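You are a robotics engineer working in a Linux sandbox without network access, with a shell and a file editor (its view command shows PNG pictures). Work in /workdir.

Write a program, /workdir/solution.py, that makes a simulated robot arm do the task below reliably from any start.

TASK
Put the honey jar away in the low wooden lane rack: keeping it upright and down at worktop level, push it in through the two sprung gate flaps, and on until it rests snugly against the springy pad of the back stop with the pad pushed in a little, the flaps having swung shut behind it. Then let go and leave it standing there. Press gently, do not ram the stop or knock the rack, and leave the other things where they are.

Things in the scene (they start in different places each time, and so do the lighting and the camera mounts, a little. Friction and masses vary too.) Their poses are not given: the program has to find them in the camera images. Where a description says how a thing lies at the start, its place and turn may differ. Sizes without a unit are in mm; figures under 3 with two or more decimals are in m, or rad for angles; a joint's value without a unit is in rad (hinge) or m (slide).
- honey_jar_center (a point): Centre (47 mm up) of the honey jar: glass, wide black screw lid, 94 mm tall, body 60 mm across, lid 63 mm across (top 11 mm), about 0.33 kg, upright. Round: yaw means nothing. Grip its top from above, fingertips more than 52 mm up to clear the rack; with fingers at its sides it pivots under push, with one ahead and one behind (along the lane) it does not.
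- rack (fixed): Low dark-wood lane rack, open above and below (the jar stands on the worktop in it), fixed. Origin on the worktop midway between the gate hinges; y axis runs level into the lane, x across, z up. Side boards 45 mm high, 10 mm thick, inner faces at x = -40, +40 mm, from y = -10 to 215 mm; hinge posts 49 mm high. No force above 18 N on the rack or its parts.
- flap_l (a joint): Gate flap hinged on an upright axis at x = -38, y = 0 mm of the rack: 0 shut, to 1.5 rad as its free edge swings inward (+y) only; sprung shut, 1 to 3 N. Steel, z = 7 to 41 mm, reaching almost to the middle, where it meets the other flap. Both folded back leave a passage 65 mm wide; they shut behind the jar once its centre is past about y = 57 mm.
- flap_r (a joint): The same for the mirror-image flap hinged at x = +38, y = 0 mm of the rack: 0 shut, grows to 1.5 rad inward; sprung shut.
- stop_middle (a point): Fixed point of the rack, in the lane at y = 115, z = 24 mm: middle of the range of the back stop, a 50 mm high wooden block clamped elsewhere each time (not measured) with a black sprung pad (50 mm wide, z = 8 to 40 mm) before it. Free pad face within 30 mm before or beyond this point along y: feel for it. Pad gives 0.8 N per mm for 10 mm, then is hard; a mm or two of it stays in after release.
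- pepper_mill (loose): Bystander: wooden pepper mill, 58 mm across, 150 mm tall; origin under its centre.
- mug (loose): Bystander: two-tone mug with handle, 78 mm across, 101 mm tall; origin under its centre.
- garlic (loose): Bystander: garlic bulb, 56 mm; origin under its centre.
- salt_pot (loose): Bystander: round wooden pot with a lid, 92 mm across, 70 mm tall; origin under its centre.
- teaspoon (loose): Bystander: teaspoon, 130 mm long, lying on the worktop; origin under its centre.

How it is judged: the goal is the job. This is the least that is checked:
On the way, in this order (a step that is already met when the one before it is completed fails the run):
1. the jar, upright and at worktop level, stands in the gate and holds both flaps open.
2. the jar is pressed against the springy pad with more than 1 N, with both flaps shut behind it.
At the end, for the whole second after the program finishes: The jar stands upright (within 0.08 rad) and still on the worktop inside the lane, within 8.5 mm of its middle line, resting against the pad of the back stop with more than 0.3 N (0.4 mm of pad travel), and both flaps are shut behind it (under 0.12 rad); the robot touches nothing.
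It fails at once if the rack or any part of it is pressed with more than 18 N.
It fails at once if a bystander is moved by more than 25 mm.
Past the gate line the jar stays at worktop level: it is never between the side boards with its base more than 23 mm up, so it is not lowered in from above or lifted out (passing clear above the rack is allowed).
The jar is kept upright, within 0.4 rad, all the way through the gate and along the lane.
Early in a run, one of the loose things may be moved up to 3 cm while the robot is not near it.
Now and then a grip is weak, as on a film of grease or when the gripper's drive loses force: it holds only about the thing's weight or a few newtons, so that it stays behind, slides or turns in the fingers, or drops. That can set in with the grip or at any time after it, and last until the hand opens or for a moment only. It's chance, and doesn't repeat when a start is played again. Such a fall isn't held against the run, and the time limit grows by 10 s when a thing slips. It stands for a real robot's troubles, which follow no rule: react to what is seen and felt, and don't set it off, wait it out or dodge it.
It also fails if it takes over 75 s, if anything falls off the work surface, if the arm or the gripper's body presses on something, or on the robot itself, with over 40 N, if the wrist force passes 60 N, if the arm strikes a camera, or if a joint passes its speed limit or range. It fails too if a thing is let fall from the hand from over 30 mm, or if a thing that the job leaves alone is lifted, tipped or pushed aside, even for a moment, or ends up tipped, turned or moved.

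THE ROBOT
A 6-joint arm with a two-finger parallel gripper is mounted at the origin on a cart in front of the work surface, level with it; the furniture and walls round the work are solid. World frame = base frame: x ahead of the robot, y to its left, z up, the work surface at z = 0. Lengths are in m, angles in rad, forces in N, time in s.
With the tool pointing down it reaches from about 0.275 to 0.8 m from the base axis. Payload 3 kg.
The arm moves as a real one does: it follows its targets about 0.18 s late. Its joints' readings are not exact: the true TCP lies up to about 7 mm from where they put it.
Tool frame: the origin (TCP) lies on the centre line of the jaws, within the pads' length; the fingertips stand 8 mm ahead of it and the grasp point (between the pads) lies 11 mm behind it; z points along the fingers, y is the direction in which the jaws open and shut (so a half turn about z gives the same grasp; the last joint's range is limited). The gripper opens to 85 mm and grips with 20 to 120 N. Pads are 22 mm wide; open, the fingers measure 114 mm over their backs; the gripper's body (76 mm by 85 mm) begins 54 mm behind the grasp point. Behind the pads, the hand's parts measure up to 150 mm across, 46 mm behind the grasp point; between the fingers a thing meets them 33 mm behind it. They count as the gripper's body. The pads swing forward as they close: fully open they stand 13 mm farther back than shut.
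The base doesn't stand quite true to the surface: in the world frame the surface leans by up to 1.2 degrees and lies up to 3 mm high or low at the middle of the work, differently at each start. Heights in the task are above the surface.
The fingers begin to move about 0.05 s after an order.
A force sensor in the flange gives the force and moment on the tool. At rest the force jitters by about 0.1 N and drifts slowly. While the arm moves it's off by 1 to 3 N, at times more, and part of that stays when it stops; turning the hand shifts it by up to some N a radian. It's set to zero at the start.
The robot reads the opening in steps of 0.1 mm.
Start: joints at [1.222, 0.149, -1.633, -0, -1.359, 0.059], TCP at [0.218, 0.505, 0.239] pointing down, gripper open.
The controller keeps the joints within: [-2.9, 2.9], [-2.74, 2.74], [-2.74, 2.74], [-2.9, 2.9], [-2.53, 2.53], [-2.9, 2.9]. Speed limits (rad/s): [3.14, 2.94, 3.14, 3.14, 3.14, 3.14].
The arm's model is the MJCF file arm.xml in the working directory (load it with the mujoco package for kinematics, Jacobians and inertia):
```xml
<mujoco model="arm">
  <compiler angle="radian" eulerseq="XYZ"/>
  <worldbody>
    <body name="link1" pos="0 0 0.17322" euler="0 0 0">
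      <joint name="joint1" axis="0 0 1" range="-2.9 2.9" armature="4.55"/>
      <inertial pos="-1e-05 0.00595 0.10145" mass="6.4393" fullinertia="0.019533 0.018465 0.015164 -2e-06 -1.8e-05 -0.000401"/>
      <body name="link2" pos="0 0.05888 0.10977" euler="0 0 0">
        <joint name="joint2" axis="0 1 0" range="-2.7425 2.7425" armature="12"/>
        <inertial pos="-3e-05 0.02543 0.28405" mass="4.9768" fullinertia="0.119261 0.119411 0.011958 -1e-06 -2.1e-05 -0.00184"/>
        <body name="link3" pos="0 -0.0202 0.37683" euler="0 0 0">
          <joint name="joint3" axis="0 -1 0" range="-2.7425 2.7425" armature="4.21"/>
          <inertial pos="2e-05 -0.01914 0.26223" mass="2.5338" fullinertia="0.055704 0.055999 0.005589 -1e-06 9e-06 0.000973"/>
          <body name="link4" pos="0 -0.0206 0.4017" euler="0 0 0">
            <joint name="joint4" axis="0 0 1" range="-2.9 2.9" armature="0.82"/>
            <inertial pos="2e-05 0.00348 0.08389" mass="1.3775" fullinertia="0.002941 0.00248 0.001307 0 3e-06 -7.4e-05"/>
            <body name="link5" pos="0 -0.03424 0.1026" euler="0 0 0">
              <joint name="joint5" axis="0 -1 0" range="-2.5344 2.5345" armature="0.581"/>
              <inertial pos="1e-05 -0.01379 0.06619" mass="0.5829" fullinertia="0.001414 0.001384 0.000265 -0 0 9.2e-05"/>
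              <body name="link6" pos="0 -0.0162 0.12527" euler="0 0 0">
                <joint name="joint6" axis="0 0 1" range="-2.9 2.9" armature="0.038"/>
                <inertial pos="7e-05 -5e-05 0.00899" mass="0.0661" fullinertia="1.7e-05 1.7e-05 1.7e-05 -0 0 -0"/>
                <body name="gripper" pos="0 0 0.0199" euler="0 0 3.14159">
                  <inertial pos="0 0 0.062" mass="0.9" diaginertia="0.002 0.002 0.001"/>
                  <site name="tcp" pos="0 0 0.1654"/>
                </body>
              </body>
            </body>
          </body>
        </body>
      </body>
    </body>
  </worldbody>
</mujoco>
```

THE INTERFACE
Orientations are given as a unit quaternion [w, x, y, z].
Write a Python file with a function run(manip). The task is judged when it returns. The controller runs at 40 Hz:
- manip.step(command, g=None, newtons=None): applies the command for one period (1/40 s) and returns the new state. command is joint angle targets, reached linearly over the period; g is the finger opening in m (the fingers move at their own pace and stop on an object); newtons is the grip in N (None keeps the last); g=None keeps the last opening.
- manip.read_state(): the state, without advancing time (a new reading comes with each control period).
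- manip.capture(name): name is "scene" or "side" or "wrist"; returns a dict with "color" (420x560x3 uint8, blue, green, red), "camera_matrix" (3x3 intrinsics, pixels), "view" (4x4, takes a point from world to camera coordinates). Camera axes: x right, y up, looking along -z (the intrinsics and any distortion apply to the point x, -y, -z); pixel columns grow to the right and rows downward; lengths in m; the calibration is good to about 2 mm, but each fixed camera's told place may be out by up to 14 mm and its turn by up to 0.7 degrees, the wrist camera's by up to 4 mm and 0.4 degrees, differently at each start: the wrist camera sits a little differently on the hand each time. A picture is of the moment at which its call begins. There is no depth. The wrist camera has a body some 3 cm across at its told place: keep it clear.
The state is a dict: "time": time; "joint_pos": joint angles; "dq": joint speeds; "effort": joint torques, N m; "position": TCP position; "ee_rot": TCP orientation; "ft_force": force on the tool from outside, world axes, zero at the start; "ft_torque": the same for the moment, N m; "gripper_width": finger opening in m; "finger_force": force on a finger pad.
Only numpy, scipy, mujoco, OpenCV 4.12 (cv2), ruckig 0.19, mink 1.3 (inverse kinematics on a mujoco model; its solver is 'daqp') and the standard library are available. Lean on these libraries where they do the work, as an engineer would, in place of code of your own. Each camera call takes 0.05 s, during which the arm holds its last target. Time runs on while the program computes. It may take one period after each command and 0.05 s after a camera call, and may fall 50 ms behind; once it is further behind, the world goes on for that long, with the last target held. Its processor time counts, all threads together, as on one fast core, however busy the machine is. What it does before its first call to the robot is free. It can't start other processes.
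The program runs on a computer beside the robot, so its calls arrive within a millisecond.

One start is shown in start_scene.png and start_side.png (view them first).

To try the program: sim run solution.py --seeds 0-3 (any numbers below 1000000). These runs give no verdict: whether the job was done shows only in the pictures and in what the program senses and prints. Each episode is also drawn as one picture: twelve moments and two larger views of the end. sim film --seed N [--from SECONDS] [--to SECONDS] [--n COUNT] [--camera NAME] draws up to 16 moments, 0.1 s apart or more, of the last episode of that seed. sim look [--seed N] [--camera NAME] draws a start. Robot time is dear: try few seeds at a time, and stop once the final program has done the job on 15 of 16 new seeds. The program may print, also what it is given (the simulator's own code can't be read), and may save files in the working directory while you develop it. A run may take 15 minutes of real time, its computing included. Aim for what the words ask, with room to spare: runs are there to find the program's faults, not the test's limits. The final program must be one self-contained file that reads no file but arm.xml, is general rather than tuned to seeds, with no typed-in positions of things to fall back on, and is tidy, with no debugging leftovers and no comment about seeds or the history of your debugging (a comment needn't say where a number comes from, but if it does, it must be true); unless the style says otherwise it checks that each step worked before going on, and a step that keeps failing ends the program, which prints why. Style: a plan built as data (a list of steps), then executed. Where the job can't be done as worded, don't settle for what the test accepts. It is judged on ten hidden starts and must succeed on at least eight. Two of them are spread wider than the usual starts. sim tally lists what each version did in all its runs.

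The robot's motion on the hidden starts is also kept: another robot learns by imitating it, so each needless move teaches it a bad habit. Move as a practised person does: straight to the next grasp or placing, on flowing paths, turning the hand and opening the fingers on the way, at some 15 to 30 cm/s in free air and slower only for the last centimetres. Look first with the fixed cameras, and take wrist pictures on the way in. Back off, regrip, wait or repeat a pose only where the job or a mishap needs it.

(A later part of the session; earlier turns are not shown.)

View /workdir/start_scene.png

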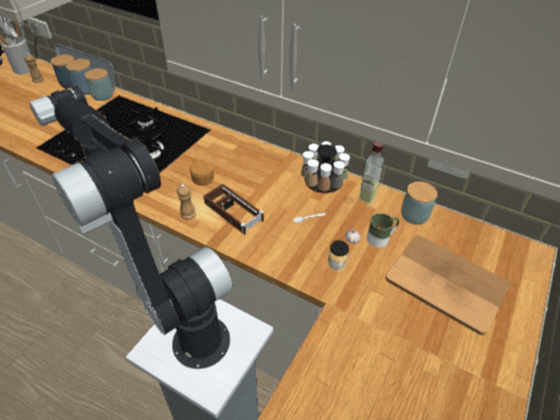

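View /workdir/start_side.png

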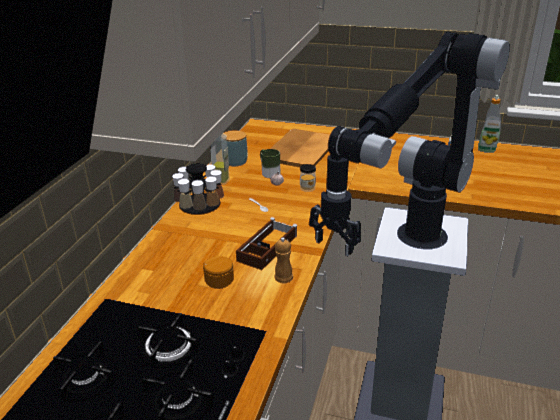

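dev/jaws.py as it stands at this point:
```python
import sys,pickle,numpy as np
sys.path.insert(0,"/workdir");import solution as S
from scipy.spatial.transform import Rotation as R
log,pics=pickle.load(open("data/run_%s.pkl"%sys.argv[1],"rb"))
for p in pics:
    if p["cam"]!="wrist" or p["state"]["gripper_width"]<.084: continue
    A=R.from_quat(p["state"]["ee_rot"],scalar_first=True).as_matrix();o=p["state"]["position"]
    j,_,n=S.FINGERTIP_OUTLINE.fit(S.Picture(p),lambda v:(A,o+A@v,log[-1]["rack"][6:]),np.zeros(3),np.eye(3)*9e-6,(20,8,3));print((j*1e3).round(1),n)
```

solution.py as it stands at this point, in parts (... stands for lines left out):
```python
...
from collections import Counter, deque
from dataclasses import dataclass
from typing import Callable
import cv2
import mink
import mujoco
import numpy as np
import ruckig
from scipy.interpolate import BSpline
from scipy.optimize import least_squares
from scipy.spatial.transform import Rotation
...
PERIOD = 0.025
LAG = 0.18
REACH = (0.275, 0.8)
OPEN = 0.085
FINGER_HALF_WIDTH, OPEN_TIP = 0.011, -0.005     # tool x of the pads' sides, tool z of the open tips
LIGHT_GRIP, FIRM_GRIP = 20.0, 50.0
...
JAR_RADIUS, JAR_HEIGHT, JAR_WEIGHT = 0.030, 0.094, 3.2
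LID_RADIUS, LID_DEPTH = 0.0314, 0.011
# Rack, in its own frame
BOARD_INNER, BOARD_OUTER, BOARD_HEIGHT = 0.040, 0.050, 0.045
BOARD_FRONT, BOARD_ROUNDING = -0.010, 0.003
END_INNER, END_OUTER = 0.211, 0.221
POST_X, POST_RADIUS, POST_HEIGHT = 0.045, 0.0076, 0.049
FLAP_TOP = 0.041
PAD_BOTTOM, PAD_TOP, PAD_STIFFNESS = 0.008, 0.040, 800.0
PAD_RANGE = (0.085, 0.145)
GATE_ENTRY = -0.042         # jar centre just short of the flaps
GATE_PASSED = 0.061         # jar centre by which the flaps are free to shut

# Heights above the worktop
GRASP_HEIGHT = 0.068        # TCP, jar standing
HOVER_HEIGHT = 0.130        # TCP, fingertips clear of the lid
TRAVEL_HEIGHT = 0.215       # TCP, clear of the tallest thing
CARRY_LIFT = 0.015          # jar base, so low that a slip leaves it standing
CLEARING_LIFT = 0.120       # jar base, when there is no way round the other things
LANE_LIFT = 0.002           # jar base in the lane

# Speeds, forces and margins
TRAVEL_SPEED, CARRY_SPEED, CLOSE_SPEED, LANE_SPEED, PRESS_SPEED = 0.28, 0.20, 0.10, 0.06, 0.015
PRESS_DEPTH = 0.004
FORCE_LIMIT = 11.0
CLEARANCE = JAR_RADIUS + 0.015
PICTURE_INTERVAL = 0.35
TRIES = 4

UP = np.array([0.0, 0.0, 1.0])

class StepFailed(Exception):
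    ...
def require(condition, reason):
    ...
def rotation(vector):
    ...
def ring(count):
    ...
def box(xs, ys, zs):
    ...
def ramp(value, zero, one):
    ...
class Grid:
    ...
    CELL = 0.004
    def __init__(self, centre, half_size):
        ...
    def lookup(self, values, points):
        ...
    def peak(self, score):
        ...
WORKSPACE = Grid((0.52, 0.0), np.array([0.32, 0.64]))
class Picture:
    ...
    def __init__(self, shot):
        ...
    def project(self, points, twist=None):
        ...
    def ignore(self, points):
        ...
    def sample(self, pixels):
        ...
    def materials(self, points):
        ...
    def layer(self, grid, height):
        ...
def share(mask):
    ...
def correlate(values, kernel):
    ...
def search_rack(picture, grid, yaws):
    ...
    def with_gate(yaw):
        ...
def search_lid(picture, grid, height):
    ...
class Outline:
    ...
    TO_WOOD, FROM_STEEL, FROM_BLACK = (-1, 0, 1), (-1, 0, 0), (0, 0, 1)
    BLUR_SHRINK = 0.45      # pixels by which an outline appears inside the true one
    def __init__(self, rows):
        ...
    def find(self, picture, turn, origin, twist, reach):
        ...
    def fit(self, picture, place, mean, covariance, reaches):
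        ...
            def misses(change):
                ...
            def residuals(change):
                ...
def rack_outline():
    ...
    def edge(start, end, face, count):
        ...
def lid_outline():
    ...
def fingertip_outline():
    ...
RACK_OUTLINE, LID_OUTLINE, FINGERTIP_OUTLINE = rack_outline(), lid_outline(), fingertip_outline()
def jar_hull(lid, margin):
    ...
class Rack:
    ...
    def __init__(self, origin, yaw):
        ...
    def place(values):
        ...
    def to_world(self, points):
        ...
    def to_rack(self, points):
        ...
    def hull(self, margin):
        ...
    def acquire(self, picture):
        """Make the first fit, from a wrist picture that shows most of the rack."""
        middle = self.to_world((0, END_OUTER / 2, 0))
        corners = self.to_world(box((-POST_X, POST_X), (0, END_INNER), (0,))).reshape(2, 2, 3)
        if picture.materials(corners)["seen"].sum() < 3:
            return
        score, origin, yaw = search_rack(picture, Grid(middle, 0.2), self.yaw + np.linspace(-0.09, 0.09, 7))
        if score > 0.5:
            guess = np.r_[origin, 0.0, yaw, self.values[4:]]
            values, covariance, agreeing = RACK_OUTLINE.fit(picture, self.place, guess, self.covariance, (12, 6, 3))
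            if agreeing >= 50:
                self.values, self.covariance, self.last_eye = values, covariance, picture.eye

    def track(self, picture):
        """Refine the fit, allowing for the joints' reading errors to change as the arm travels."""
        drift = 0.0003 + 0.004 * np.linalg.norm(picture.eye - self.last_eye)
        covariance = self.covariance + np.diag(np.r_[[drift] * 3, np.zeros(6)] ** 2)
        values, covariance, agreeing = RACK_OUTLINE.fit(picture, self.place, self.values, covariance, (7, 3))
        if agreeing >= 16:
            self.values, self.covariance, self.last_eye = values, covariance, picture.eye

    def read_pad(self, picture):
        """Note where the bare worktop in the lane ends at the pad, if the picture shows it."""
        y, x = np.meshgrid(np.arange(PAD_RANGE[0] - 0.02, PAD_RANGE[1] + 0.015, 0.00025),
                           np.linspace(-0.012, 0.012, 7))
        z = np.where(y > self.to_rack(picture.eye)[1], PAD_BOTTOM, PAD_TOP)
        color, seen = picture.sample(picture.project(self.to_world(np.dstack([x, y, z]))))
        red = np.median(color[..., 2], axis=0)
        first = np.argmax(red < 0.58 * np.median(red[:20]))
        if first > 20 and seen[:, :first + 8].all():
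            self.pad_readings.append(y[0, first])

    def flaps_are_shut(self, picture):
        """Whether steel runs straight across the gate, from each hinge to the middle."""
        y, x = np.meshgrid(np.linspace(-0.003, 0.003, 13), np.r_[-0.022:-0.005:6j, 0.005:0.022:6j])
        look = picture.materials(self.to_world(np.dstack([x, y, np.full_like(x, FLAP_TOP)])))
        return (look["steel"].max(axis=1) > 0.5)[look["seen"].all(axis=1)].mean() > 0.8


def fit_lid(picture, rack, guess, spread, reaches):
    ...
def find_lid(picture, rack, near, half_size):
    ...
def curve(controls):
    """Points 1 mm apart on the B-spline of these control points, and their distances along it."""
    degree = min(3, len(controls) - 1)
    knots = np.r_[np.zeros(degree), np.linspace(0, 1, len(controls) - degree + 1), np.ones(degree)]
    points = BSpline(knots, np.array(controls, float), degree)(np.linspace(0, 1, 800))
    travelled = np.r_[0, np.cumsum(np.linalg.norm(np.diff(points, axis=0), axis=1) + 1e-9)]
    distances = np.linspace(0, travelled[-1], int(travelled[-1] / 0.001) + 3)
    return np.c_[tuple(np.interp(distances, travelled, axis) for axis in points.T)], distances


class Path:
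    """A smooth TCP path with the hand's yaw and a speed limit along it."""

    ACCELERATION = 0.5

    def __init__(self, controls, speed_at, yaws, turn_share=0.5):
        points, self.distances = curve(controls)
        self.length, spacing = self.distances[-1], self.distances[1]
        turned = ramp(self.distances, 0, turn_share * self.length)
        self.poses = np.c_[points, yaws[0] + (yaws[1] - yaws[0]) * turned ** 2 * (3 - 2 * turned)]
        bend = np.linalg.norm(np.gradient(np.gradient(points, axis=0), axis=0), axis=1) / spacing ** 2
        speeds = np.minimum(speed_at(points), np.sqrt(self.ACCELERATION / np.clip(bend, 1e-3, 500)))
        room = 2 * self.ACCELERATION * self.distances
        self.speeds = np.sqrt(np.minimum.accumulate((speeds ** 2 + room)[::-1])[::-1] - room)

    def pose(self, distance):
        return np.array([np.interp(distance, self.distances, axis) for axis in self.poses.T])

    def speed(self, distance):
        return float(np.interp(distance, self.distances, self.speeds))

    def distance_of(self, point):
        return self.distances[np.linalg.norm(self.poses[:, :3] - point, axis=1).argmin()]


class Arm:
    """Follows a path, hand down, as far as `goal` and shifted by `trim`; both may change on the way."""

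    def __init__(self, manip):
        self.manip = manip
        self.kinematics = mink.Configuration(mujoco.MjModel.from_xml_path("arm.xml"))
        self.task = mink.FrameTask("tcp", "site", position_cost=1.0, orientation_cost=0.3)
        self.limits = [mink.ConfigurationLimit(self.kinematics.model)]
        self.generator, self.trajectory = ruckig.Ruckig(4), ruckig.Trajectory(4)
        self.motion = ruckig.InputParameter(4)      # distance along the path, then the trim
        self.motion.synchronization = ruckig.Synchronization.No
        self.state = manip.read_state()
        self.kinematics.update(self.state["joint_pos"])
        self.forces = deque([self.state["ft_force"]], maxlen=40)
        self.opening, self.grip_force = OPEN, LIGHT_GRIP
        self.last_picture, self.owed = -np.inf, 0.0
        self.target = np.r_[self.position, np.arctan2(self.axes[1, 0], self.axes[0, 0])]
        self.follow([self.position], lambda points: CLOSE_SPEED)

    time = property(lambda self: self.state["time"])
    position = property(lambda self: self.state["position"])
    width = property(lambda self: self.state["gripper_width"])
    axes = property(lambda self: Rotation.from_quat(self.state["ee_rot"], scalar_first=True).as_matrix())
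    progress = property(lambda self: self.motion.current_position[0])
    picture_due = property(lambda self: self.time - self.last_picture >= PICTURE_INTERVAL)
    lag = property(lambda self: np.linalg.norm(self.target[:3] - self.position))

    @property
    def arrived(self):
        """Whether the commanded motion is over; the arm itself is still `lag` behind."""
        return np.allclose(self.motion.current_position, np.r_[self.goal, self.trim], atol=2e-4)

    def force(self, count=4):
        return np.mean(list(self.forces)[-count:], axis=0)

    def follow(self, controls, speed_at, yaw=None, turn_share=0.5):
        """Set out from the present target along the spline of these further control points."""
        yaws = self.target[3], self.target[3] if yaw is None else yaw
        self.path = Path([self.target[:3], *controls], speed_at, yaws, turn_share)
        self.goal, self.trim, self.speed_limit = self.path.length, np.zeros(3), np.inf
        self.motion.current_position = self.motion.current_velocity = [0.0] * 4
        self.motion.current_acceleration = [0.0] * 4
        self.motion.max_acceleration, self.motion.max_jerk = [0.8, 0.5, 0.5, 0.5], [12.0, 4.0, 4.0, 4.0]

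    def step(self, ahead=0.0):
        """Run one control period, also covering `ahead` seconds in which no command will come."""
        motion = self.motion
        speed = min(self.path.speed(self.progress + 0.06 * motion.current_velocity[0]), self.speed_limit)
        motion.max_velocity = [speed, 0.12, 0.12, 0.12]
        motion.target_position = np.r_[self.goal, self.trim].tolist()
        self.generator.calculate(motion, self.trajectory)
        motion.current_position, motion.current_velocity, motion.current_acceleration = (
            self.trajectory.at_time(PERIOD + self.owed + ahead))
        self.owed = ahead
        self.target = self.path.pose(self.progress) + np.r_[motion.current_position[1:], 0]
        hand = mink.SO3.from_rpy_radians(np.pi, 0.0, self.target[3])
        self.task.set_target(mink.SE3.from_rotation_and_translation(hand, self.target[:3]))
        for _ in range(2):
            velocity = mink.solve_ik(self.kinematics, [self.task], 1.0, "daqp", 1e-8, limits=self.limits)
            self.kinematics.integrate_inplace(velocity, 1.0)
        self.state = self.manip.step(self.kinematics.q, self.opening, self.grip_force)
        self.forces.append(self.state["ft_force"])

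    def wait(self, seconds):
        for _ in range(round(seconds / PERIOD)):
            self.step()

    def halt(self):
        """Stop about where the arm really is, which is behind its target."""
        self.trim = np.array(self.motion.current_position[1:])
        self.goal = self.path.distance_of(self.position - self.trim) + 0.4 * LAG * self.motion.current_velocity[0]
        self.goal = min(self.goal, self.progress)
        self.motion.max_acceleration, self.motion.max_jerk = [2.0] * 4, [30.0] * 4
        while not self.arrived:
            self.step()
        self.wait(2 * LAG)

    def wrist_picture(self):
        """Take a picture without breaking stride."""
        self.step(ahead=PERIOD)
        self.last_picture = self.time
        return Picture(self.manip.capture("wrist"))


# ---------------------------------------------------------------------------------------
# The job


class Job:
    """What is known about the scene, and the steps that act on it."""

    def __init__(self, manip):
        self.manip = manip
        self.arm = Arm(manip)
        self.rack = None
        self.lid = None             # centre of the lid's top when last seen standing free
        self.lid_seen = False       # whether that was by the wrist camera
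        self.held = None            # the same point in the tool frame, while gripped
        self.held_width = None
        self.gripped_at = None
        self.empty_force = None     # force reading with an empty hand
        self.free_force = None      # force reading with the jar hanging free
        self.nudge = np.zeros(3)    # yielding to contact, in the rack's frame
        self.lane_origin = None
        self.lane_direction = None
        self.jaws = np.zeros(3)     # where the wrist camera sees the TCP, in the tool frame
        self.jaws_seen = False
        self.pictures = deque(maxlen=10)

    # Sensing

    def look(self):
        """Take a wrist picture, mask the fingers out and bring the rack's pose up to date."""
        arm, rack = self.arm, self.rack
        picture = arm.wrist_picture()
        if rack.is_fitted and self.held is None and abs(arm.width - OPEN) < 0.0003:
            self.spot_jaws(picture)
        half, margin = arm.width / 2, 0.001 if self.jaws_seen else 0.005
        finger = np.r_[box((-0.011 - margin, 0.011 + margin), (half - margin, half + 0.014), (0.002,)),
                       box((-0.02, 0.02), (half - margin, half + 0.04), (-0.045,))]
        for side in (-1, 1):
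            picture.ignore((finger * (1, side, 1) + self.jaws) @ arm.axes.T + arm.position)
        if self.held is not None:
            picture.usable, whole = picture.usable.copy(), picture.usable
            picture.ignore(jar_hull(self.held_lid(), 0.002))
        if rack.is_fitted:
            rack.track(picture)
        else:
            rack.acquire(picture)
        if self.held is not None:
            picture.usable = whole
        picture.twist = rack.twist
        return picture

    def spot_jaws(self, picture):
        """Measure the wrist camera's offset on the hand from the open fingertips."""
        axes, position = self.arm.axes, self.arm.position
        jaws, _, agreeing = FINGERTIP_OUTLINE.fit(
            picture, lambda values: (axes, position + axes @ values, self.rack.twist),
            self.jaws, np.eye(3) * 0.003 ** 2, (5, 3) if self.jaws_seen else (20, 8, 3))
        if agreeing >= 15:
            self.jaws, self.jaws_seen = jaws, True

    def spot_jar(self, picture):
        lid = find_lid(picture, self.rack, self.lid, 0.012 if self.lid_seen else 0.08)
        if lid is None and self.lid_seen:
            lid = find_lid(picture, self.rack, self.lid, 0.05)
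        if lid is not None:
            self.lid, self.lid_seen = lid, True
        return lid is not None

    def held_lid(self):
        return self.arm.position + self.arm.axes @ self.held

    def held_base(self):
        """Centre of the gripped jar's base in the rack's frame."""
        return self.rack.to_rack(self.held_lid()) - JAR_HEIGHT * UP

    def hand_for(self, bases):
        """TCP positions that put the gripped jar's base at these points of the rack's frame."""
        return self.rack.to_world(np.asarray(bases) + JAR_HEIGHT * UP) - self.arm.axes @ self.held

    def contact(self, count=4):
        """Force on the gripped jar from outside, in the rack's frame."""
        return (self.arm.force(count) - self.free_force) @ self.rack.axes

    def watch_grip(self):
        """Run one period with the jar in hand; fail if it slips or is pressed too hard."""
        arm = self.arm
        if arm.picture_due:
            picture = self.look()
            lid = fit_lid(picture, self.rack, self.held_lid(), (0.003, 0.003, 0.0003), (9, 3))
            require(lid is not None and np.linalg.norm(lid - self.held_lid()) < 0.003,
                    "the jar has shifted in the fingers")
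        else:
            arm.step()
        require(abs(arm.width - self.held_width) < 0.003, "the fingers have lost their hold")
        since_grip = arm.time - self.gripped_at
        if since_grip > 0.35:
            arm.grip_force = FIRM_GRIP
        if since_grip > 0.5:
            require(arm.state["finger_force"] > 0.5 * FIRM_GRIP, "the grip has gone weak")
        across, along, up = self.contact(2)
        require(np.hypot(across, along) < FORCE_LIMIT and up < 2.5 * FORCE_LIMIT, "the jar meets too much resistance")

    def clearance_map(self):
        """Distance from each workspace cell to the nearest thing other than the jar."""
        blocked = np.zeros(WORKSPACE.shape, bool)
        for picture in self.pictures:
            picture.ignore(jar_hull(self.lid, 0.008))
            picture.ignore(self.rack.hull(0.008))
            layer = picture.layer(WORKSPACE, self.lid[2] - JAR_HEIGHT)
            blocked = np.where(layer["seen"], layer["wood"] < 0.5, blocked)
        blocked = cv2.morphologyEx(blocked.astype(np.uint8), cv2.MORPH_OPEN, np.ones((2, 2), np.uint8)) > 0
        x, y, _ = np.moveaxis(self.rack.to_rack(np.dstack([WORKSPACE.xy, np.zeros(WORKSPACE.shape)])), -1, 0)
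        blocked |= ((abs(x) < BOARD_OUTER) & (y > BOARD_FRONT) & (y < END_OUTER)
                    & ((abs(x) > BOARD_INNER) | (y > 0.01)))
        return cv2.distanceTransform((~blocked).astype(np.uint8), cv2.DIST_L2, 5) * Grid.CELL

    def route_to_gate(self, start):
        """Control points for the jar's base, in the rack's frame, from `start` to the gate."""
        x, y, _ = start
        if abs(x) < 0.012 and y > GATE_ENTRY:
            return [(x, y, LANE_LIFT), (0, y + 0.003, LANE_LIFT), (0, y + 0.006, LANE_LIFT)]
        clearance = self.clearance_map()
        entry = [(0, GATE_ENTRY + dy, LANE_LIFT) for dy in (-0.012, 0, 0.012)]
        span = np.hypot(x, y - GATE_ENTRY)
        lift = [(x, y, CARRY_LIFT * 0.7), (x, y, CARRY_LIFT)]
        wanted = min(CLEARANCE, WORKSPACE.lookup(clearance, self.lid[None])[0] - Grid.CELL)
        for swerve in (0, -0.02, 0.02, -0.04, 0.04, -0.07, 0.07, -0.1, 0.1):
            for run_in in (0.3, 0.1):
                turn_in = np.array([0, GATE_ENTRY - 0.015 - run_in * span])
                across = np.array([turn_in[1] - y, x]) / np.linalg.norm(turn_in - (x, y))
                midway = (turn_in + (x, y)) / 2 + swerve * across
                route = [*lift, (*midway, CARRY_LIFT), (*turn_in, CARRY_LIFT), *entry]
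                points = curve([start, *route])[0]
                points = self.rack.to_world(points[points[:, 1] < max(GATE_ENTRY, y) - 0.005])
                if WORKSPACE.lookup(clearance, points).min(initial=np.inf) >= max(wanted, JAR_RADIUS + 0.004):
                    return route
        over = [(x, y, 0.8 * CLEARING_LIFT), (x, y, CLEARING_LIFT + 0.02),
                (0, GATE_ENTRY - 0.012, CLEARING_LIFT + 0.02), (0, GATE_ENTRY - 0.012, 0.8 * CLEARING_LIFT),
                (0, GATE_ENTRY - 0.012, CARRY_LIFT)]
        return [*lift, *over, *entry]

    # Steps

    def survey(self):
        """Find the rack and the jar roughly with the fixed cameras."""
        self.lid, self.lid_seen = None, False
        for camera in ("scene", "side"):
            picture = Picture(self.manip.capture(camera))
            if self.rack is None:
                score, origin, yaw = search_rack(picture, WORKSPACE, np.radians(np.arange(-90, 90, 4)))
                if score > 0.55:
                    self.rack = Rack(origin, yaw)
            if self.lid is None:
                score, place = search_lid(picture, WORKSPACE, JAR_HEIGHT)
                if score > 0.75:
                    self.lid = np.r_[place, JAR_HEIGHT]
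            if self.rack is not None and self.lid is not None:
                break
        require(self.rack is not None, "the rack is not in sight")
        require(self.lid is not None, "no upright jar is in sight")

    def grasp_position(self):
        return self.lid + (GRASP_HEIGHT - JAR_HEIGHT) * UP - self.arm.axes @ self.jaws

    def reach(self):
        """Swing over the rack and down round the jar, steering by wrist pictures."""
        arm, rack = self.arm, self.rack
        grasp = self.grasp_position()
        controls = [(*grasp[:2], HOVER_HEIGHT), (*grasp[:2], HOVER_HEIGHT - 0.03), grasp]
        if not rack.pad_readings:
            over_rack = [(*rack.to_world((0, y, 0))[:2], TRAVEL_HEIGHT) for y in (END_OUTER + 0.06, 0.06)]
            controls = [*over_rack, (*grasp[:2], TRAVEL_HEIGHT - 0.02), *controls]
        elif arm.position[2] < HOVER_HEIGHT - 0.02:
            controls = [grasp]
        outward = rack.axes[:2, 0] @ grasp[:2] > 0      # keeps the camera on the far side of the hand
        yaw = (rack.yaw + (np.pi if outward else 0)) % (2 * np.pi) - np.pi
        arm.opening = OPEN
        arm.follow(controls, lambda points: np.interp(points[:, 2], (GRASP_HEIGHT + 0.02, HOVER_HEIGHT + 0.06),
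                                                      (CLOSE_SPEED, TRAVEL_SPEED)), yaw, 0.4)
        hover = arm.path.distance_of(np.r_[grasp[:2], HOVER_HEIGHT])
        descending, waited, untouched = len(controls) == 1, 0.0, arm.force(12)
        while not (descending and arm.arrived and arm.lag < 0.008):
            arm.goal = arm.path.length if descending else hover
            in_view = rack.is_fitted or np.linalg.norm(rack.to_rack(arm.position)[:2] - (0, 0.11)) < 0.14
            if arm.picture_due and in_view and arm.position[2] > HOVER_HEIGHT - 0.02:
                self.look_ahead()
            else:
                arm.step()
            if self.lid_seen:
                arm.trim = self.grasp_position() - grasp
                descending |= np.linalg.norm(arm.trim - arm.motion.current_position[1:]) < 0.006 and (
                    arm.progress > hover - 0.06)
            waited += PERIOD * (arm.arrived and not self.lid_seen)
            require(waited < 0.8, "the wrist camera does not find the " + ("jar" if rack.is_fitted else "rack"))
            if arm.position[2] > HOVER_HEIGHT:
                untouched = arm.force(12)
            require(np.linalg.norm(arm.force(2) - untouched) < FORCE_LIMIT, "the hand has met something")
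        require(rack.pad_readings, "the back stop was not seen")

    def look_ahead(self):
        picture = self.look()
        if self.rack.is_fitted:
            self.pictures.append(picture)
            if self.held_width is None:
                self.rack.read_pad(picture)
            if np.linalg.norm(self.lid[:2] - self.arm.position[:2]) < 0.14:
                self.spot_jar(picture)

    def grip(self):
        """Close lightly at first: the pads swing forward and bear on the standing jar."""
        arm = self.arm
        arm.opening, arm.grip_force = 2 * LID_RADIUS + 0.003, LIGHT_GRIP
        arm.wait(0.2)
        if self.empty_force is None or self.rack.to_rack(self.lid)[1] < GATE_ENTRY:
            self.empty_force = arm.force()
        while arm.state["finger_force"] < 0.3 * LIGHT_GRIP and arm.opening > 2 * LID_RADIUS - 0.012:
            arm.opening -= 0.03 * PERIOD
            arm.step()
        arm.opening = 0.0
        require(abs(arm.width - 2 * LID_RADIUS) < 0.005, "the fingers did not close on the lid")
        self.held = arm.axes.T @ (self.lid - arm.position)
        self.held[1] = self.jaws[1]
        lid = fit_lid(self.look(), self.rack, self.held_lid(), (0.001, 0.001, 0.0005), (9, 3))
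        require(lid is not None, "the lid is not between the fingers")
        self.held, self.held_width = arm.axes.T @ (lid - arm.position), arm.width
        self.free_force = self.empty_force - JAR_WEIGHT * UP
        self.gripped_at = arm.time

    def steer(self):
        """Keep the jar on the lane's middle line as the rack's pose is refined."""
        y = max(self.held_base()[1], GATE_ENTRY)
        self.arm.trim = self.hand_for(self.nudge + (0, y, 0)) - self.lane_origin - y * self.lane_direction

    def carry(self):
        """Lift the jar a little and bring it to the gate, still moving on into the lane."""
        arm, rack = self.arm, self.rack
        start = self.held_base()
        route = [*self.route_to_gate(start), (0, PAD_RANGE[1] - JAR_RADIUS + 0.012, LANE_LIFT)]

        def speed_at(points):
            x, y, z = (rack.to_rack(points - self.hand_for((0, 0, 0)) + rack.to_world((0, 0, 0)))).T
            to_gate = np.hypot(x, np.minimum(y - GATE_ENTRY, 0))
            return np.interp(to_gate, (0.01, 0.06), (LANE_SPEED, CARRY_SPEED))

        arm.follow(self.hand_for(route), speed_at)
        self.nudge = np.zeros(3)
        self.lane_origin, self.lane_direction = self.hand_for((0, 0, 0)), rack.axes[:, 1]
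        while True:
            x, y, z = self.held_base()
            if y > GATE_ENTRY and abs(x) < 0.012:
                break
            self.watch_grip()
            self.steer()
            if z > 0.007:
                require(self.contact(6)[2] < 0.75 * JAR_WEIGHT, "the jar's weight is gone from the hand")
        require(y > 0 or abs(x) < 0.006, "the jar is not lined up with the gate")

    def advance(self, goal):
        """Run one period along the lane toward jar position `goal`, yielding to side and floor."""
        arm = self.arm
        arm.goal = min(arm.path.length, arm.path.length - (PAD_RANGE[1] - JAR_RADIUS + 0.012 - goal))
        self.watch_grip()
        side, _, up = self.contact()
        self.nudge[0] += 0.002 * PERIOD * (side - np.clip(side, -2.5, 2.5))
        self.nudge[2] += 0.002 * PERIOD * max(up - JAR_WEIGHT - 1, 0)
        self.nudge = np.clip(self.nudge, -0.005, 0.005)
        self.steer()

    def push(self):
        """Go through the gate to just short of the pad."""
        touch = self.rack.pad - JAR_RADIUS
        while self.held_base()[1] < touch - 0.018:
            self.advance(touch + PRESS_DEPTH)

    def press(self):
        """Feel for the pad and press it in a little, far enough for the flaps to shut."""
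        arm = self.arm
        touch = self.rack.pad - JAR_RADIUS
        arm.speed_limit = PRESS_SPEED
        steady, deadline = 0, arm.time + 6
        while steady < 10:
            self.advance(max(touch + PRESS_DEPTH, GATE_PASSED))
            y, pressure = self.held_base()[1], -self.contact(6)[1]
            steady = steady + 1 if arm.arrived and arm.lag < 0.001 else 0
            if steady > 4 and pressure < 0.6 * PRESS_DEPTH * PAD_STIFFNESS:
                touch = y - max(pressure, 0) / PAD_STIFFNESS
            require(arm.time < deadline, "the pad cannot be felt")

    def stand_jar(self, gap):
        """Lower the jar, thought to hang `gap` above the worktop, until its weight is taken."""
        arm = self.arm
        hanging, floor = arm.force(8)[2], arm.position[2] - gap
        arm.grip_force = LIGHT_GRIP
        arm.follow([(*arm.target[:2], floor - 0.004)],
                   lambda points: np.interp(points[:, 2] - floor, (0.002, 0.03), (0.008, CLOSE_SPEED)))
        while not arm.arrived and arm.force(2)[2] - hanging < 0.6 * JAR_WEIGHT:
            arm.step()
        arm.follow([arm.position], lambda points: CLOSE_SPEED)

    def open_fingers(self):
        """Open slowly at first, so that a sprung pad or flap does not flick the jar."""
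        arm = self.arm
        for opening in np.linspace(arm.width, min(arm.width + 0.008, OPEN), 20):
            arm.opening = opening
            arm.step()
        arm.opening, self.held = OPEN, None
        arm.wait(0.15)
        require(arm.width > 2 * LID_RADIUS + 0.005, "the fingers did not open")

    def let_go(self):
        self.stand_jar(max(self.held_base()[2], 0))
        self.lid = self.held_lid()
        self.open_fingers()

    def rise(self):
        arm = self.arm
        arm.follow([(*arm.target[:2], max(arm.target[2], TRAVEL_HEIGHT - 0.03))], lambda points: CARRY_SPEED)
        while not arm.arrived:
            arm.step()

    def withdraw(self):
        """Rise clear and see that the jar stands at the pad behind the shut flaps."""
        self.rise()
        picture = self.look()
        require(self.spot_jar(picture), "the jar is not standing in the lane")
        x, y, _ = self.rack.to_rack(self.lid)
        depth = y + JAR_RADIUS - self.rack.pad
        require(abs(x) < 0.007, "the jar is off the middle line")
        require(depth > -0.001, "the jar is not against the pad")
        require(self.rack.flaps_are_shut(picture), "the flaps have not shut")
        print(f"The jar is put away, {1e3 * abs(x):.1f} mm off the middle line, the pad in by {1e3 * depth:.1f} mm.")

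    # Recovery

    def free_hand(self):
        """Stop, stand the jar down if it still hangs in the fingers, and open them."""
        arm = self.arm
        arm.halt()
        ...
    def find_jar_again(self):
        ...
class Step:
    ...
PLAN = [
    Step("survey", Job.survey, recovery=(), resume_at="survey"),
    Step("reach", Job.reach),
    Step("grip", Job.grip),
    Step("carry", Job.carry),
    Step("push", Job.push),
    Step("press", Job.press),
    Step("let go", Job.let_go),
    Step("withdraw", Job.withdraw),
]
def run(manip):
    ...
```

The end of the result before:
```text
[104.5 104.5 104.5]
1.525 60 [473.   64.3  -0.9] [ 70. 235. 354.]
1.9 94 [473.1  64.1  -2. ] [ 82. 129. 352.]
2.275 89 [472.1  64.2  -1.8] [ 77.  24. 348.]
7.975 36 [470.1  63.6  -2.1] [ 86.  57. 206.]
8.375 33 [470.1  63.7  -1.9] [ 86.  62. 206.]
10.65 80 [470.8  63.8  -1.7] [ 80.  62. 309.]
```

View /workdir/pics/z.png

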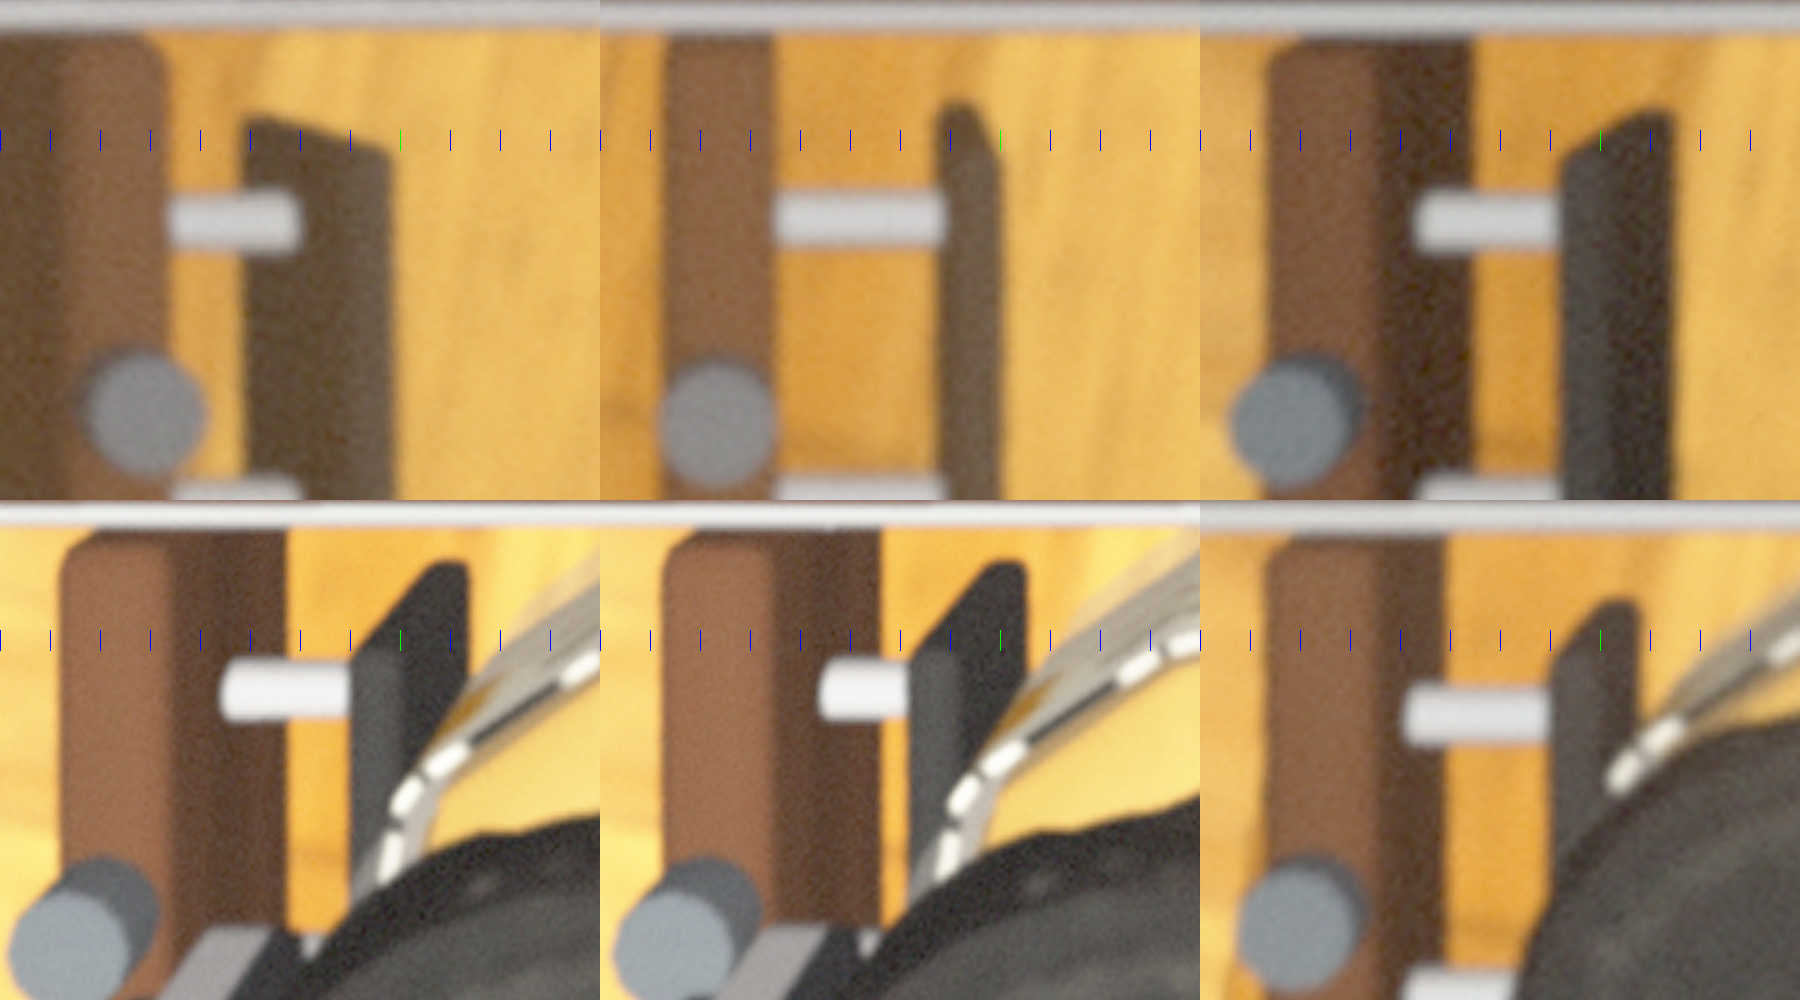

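```bash
cd /workdir; python - <<'E'
s=open("solution.py").read()
def rep(a,b,n=1):
    global s
    assert s.count(a)>=1,a
    s=s.replace(a,b)
def between(a,b,new):
    global s
    i=s.index(a);j=s.index(b,i);s=s[:i]+new+s[j:]
rep("PAD_RANGE = (0.085, 0.145)\n","PAD_THICKNESS, PAD_ROUNDING = 0.006, 0.002\nPAD_RANGE = (0.085, 0.145)\n")
rep("GATE_PASSED = 0.061         # jar centre by which the flaps are free to shut\n","GATE_PASSED = 0.061         # jar centre by which the flaps are free to shut\nLANE_END = PAD_RANGE[1] - JAR_RADIUS + 0.008     # farthest the jar's centre may be sent\n")
rep("PRESS_DEPTH = 0.004\n","PRESS_DEPTH, PRESS_FORCE = 0.003, 1.7\n")
rep("if agreeing >= 16:\n            self.values","if agreeing >= 12:\n            self.values")
between("    def read_pad","    def flaps_are_shut",'''    def pad_edge(self, picture, xs, ys, front):
        """Where along `ys` the pad's front or back edge stands against the worktop, or None."""
        y, x = np.meshgrid(ys, xs)
        eye = self.to_rack(picture.eye)
        z = np.where((y > eye[1]) == front, PAD_BOTTOM + PAD_ROUNDING, PAD_TOP - PAD_ROUNDING)
        color, seen = picture.sample(picture.project(self.to_world(np.dstack([x, y, z]))))
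        red = np.median(color[..., 2], axis=0)
        first = np.argmax((red < (red.min() + red.max()) / 2) == front)
        if first == 0 or np.ptp(red) < 0.3 * picture.wood_red or not seen[:, :first + 10].all():
            return None
        overhang = PAD_ROUNDING * (np.hypot(1, (ys[first] - eye[1]) / (eye[2] - z[0, first])) - 1)
        return ys[first] + (overhang if front else -overhang)

    def read_pad(self, picture):
        ys = np.arange(PAD_RANGE[0] - 0.02, PAD_RANGE[1] + 0.015, 0.0001)
        face = self.pad_edge(picture, np.linspace(-0.012, 0.012, 7), ys, front=True)
        if face is not None:
            self.pad_readings.append(face)

    def pad_travel(self, picture):
        """How far the pad is in, from its back edge on the camera's side of the jar; None if hidden."""
        xs = np.linspace(0.018, 0.021, 4) * np.sign(self.to_rack(picture.eye)[0])
        back = self.pad_edge(picture, xs, self.pad + np.arange(0.004, 0.016, 0.0001), front=False)
        return None if back is None else back - PAD_THICKNESS - self.pad

''')
between("    def look(self)","    def spot_jaws",'''    def look(self):
        """Take a wrist picture and mask the fingers out."""
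        arm = self.arm
        picture = arm.wrist_picture()
        picture.twist = self.rack.twist
        if self.rack.is_fitted and abs(arm.width - OPEN) < 0.0003:
            self.spot_jaws(picture)
        half, margin = arm.width / 2, 0.001 if self.jaws_seen else 0.005
        side = FINGER_HALF_WIDTH + margin
        finger = np.r_[box((-side, side), (half - margin, half + 0.014), (0.002,)),
                       box((-0.02, 0.02), (half - margin, half + 0.04), (-0.045,))]
        for mirror in (-1, 1):
            picture.ignore((finger * (1, mirror, 1) + self.jaws) @ arm.axes.T + arm.position)
        return picture

''')
rep('''            self.values, self.covariance, self.last_eye = values, covariance, picture.eye

    def pad_edge''','''            self.values, self.covariance, self.last_eye = values, covariance, picture.eye
        picture.twist = self.twist

    def pad_edge''')
rep('''                self.values, self.covariance, self.last_eye = values, covariance, picture.eye

''','''                self.values, self.covariance, self.last_eye = values, covariance, picture.eye
                picture.twist = self.twist

''')
between("    def look_ahead","    def grip",'''    def look_ahead(self):
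        """Refine the rack, its pad and the jar with one picture."""
        picture, rack = self.look(), self.rack
        if rack.is_fitted:
            rack.track(picture)
        else:
            rack.acquire(picture)
        if rack.is_fitted:
            self.pictures.append(picture)
            if self.gripped_at is None:
                rack.read_pad(picture)
            if np.linalg.norm(self.lid[:2] - self.arm.position[:2]) < 0.14:
                self.spot_jar(picture)

''')
rep('''            require(lid is not None and np.linalg.norm(lid - self.held_lid()) < 0.003,
                    "the jar has shifted in the fingers")
''','''            require(lid is not None and np.linalg.norm(lid - self.held_lid()) < 0.002,
                    "the jar has shifted in the fingers")
            picture.ignore(jar_hull(lid, 0.002))
            self.rack.track(picture)
            self.flaps_shut = self.rack.flaps_are_shut(picture)
''')
rep("        self.gripped_at = None\n","        self.gripped_at = None\n        self.flaps_shut = False\n")
rep('''        return (look["steel"].max(axis=1) > 0.5)[look["seen"].all(axis=1)].mean() > 0.8''','''        steel = look["steel"].max(axis=1)[look["seen"].all(axis=1)]
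        return len(steel) >= 4 and (steel > 0.5).mean() > 0.8''')
between("    def carry","    def stand_jar",'''    def carry(self):
        """Lift the jar a little and bring it to the gate, still moving on into the lane."""
        arm, rack = self.arm, self.rack
        self.nudge = np.zeros(3)
        self.lane_origin, self.lane_direction = self.hand_for((0, 0, 0)), rack.axes[:, 1]

        def speed_at(points):
            x, y, _ = ((points - self.lane_origin) @ rack.axes).T
            to_gate, to_pad = np.hypot(x, np.minimum(y - GATE_ENTRY, 0)), rack.pad - JAR_RADIUS - y
            return np.minimum(np.interp(to_gate, (0.01, 0.06), (LANE_SPEED, CARRY_SPEED)),
                              np.interp(to_pad, (0.0, 0.05), (PRESS_SPEED, CARRY_SPEED)))

        arm.follow(self.hand_for([*self.route_to_gate(self.held_base()), (0, LANE_END, LANE_LIFT)]), speed_at)
        x, y, z = self.held_base()
        while y < GATE_ENTRY or abs(x) > 0.012:
            self.watch_grip()
            self.steer()
            x, y, z = self.held_base()
            require(z < 0.007 or self.contact(6)[2] < 0.75 * JAR_WEIGHT, "the jar's weight is gone from the hand")

    def advance(self, goal):
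        """Run one period along the lane toward jar position `goal`, yielding to side and floor."""
        arm = self.arm
        arm.goal = np.clip(arm.path.length - (LANE_END - goal), 0, arm.path.length)
        self.watch_grip()
        side, along, up = self.contact()
        if arm.time - self.gripped_at > 0.6:
            self.nudge[0] += 0.002 * PERIOD * (side - np.clip(side, -2.5, 2.5))
            self.nudge[2] += 0.002 * PERIOD * max(up - JAR_WEIGHT - 1, 0)
            self.nudge = np.clip(self.nudge, -0.005, 0.005)
        y = self.held_base()[1]
        if y < GATE_ENTRY + 0.008 or GATE_PASSED + 0.002 < y < self.rack.pad - JAR_RADIUS - 0.002:
            self.free_force = self.free_force + 0.15 * along * self.lane_direction
        self.steer()

    def push(self):
        """Go through the gate to just short of the pad."""
        touch = self.rack.pad - JAR_RADIUS
        deadline = self.arm.time + 8
        while self.held_base()[1] < touch - 0.002:
            self.advance(max(touch + PRESS_DEPTH, GATE_PASSED))
            require(self.arm.time < deadline, "the jar does not get along the lane")

    def press(self):
        """Press the pad in a little: on until it is felt and the flaps are seen to be shut."""
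        arm = self.arm
        goal = max(self.rack.pad - JAR_RADIUS + PRESS_DEPTH, GATE_PASSED)
        deadline, resting_since = arm.time + 6, arm.time
        while True:
            self.advance(goal)
            require(arm.time < deadline, "the pad is not felt, or the flaps do not shut")
            if not arm.arrived or abs(self.held_base()[1] - goal) > 0.001:
                resting_since = arm.time
            elif arm.time - resting_since > 0.2:
                pressure = -self.contact(6)[1]
                if pressure > PRESS_FORCE and self.flaps_shut:
                    return
                if pressure < PRESS_FORCE or arm.last_picture > resting_since:
                    require(pressure < 6.0, "the flaps do not shut")
                    goal = min(goal + max(PRESS_DEPTH - pressure / PAD_STIFFNESS, 0.001), LANE_END)
                    resting_since = arm.time

''')
between('''        picture = self.look()
        require(self.spot_jar(picture), "the jar is not standing''',"    # Recovery",'''        picture, rack = self.look(), self.rack
        picture.usable, whole = picture.usable.copy(), picture.usable
        rack.track(picture)
        require(self.spot_jar(picture), "the jar is not standing in the lane")
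        x, y, _ = rack.to_rack(self.lid)
        travel = rack.pad_travel(picture)
        if travel is None:
            travel = y + JAR_RADIUS - rack.pad
        require(abs(x) < 0.007, "the jar is off the middle line")
        require(travel > 0.0004, "the jar does not rest against the pad")
        require(rack.flaps_are_shut(picture), "the flaps have not shut")
        print(f"The jar is put away, {1e3 * abs(x):.1f} mm off the middle line, the pad in by {1e3 * travel:.1f} mm.")

'''.replace("        picture.usable, whole = picture.usable.copy(), picture.usable\n",""))
open("solution.py","w").write(s)
E
cat > dev/pad2.py <<'E'
import sys,pickle,cv2,numpy as np
sys.path.insert(0,"/workdir");import solution as S
from scipy.spatial.transform import Rotation as R
for f in sys.argv[1:]:
  log,pics=pickle.load(open("data/run_%s.pkl"%f,"rb"));r=S.Rack((0,0),0);print(f)
  for p in pics:
    if p["cam"]!="wrist":continue
    t=p["state"]["time"];n=next((l for l in log if l["time"]>t+.06),log[-1]);P=S.Picture(p)
    v,_,k=S.RACK_OUTLINE.fit(P,S.Rack.place,n["rack"],np.diag(np.r_[[.001]*3,[.001]*3,[1e-4]*3]**2),(7,3));P.twist=v[6:];r.values=v
    a=len(r.pad_readings)
    if p["name"]=="reach": r.read_pad(P)
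    if not r.pad_readings: continue
    tr=r.pad_travel(P);sh=""
    if p["held"] is not None:
        h=p["state"]["position"]+R.from_quat(p["state"]["ee_rot"],scalar_first=True).apply(p["held"]);l=S.fit_lid(P,r,h,(.003,.003,.0003),(9,3));sh="y %.1f F %.1f shift %s"%(p["base"][1]*1e3,p["contact"][1],None if l is None else ((l-h)*1e3).round(1)) if "base" in p else ""
    print("  %.2f %-8s eye %4.0f"%(t,p["name"],r.to_rack(P.eye)[1]*1e3),k,"face",np.round(np.array(r.pad_readings[a:])*1e3,1),"travel",tr and round(tr*1e3,1),r.flaps_are_shut(P),sh)
E
python dev/pad2.py 91041
```

```text
91041
  1.52 reach    eye  229 0 face [98.] travel None False 
  1.90 reach    eye  129 94 face [103.9] travel 2.7 True 
  2.27 reach    eye   24 89 face [104.] travel -0.4 True 
  2.65 reach    eye  -79 56 face [104.] travel -1.0 True 
  3.02 reach    eye -159 24 face [] travel None True 
  3.40 reach    eye -190 0 face [] travel None False 
  4.22 grip     eye -190 0 face [] travel None False 
  4.60 carry    eye -189 0 face [] travel None False y -172.8 F -0.0 shift [ 0.2 -0.2 -0. ]
  4.97 carry    eye -143 0 face [] travel None False y -126.7 F -0.9 shift [ 0.1 -0.2 -0.1]
  5.35 carry    eye  -87 19 face [] travel None True y -70.1 F -1.0 shift [ 0.2 -0.2 -0. ]
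  5.72 carry    eye  -62 23 face [] travel None False y -44.6 F -0.3 shift [-0.2 -0.1  0. ]
  6.10 push     eye  -38 23 face [] travel None False y -22.2 F -2.0 shift [-0.3 -0.2 -0.1]
  6.47 push     eye  -16 24 face [] travel None False y 0.4 F -3.6 shift [-0.3 -0.2 -0.1]
  6.85 push     eye    7 25 face [] travel -0.0 False y 23.1 F -2.8 shift [-0.3 -0.2 -0.1]
  7.22 push     eye   29 27 face [] travel -0.2 False y 45.6 F -0.2 shift [-0.3 -0.1 -0.1]
  7.60 press    eye   52 34 face [] travel -0.0 True y 67.6 F 0.1 shift [-0.3 -0.3  0. ]
  7.97 press    eye   57 36 face [] travel 0.4 True y 73.5 F -1.3 shift [-0.3 -0.2 -0. ]
  8.38 press    eye   62 33 face [] travel 4.6 True y 78.2 F -4.3 shift [-0.3 -0.3 -0.1]
  10.65 withdraw eye   62 80 face [] travel 0.4 True
```

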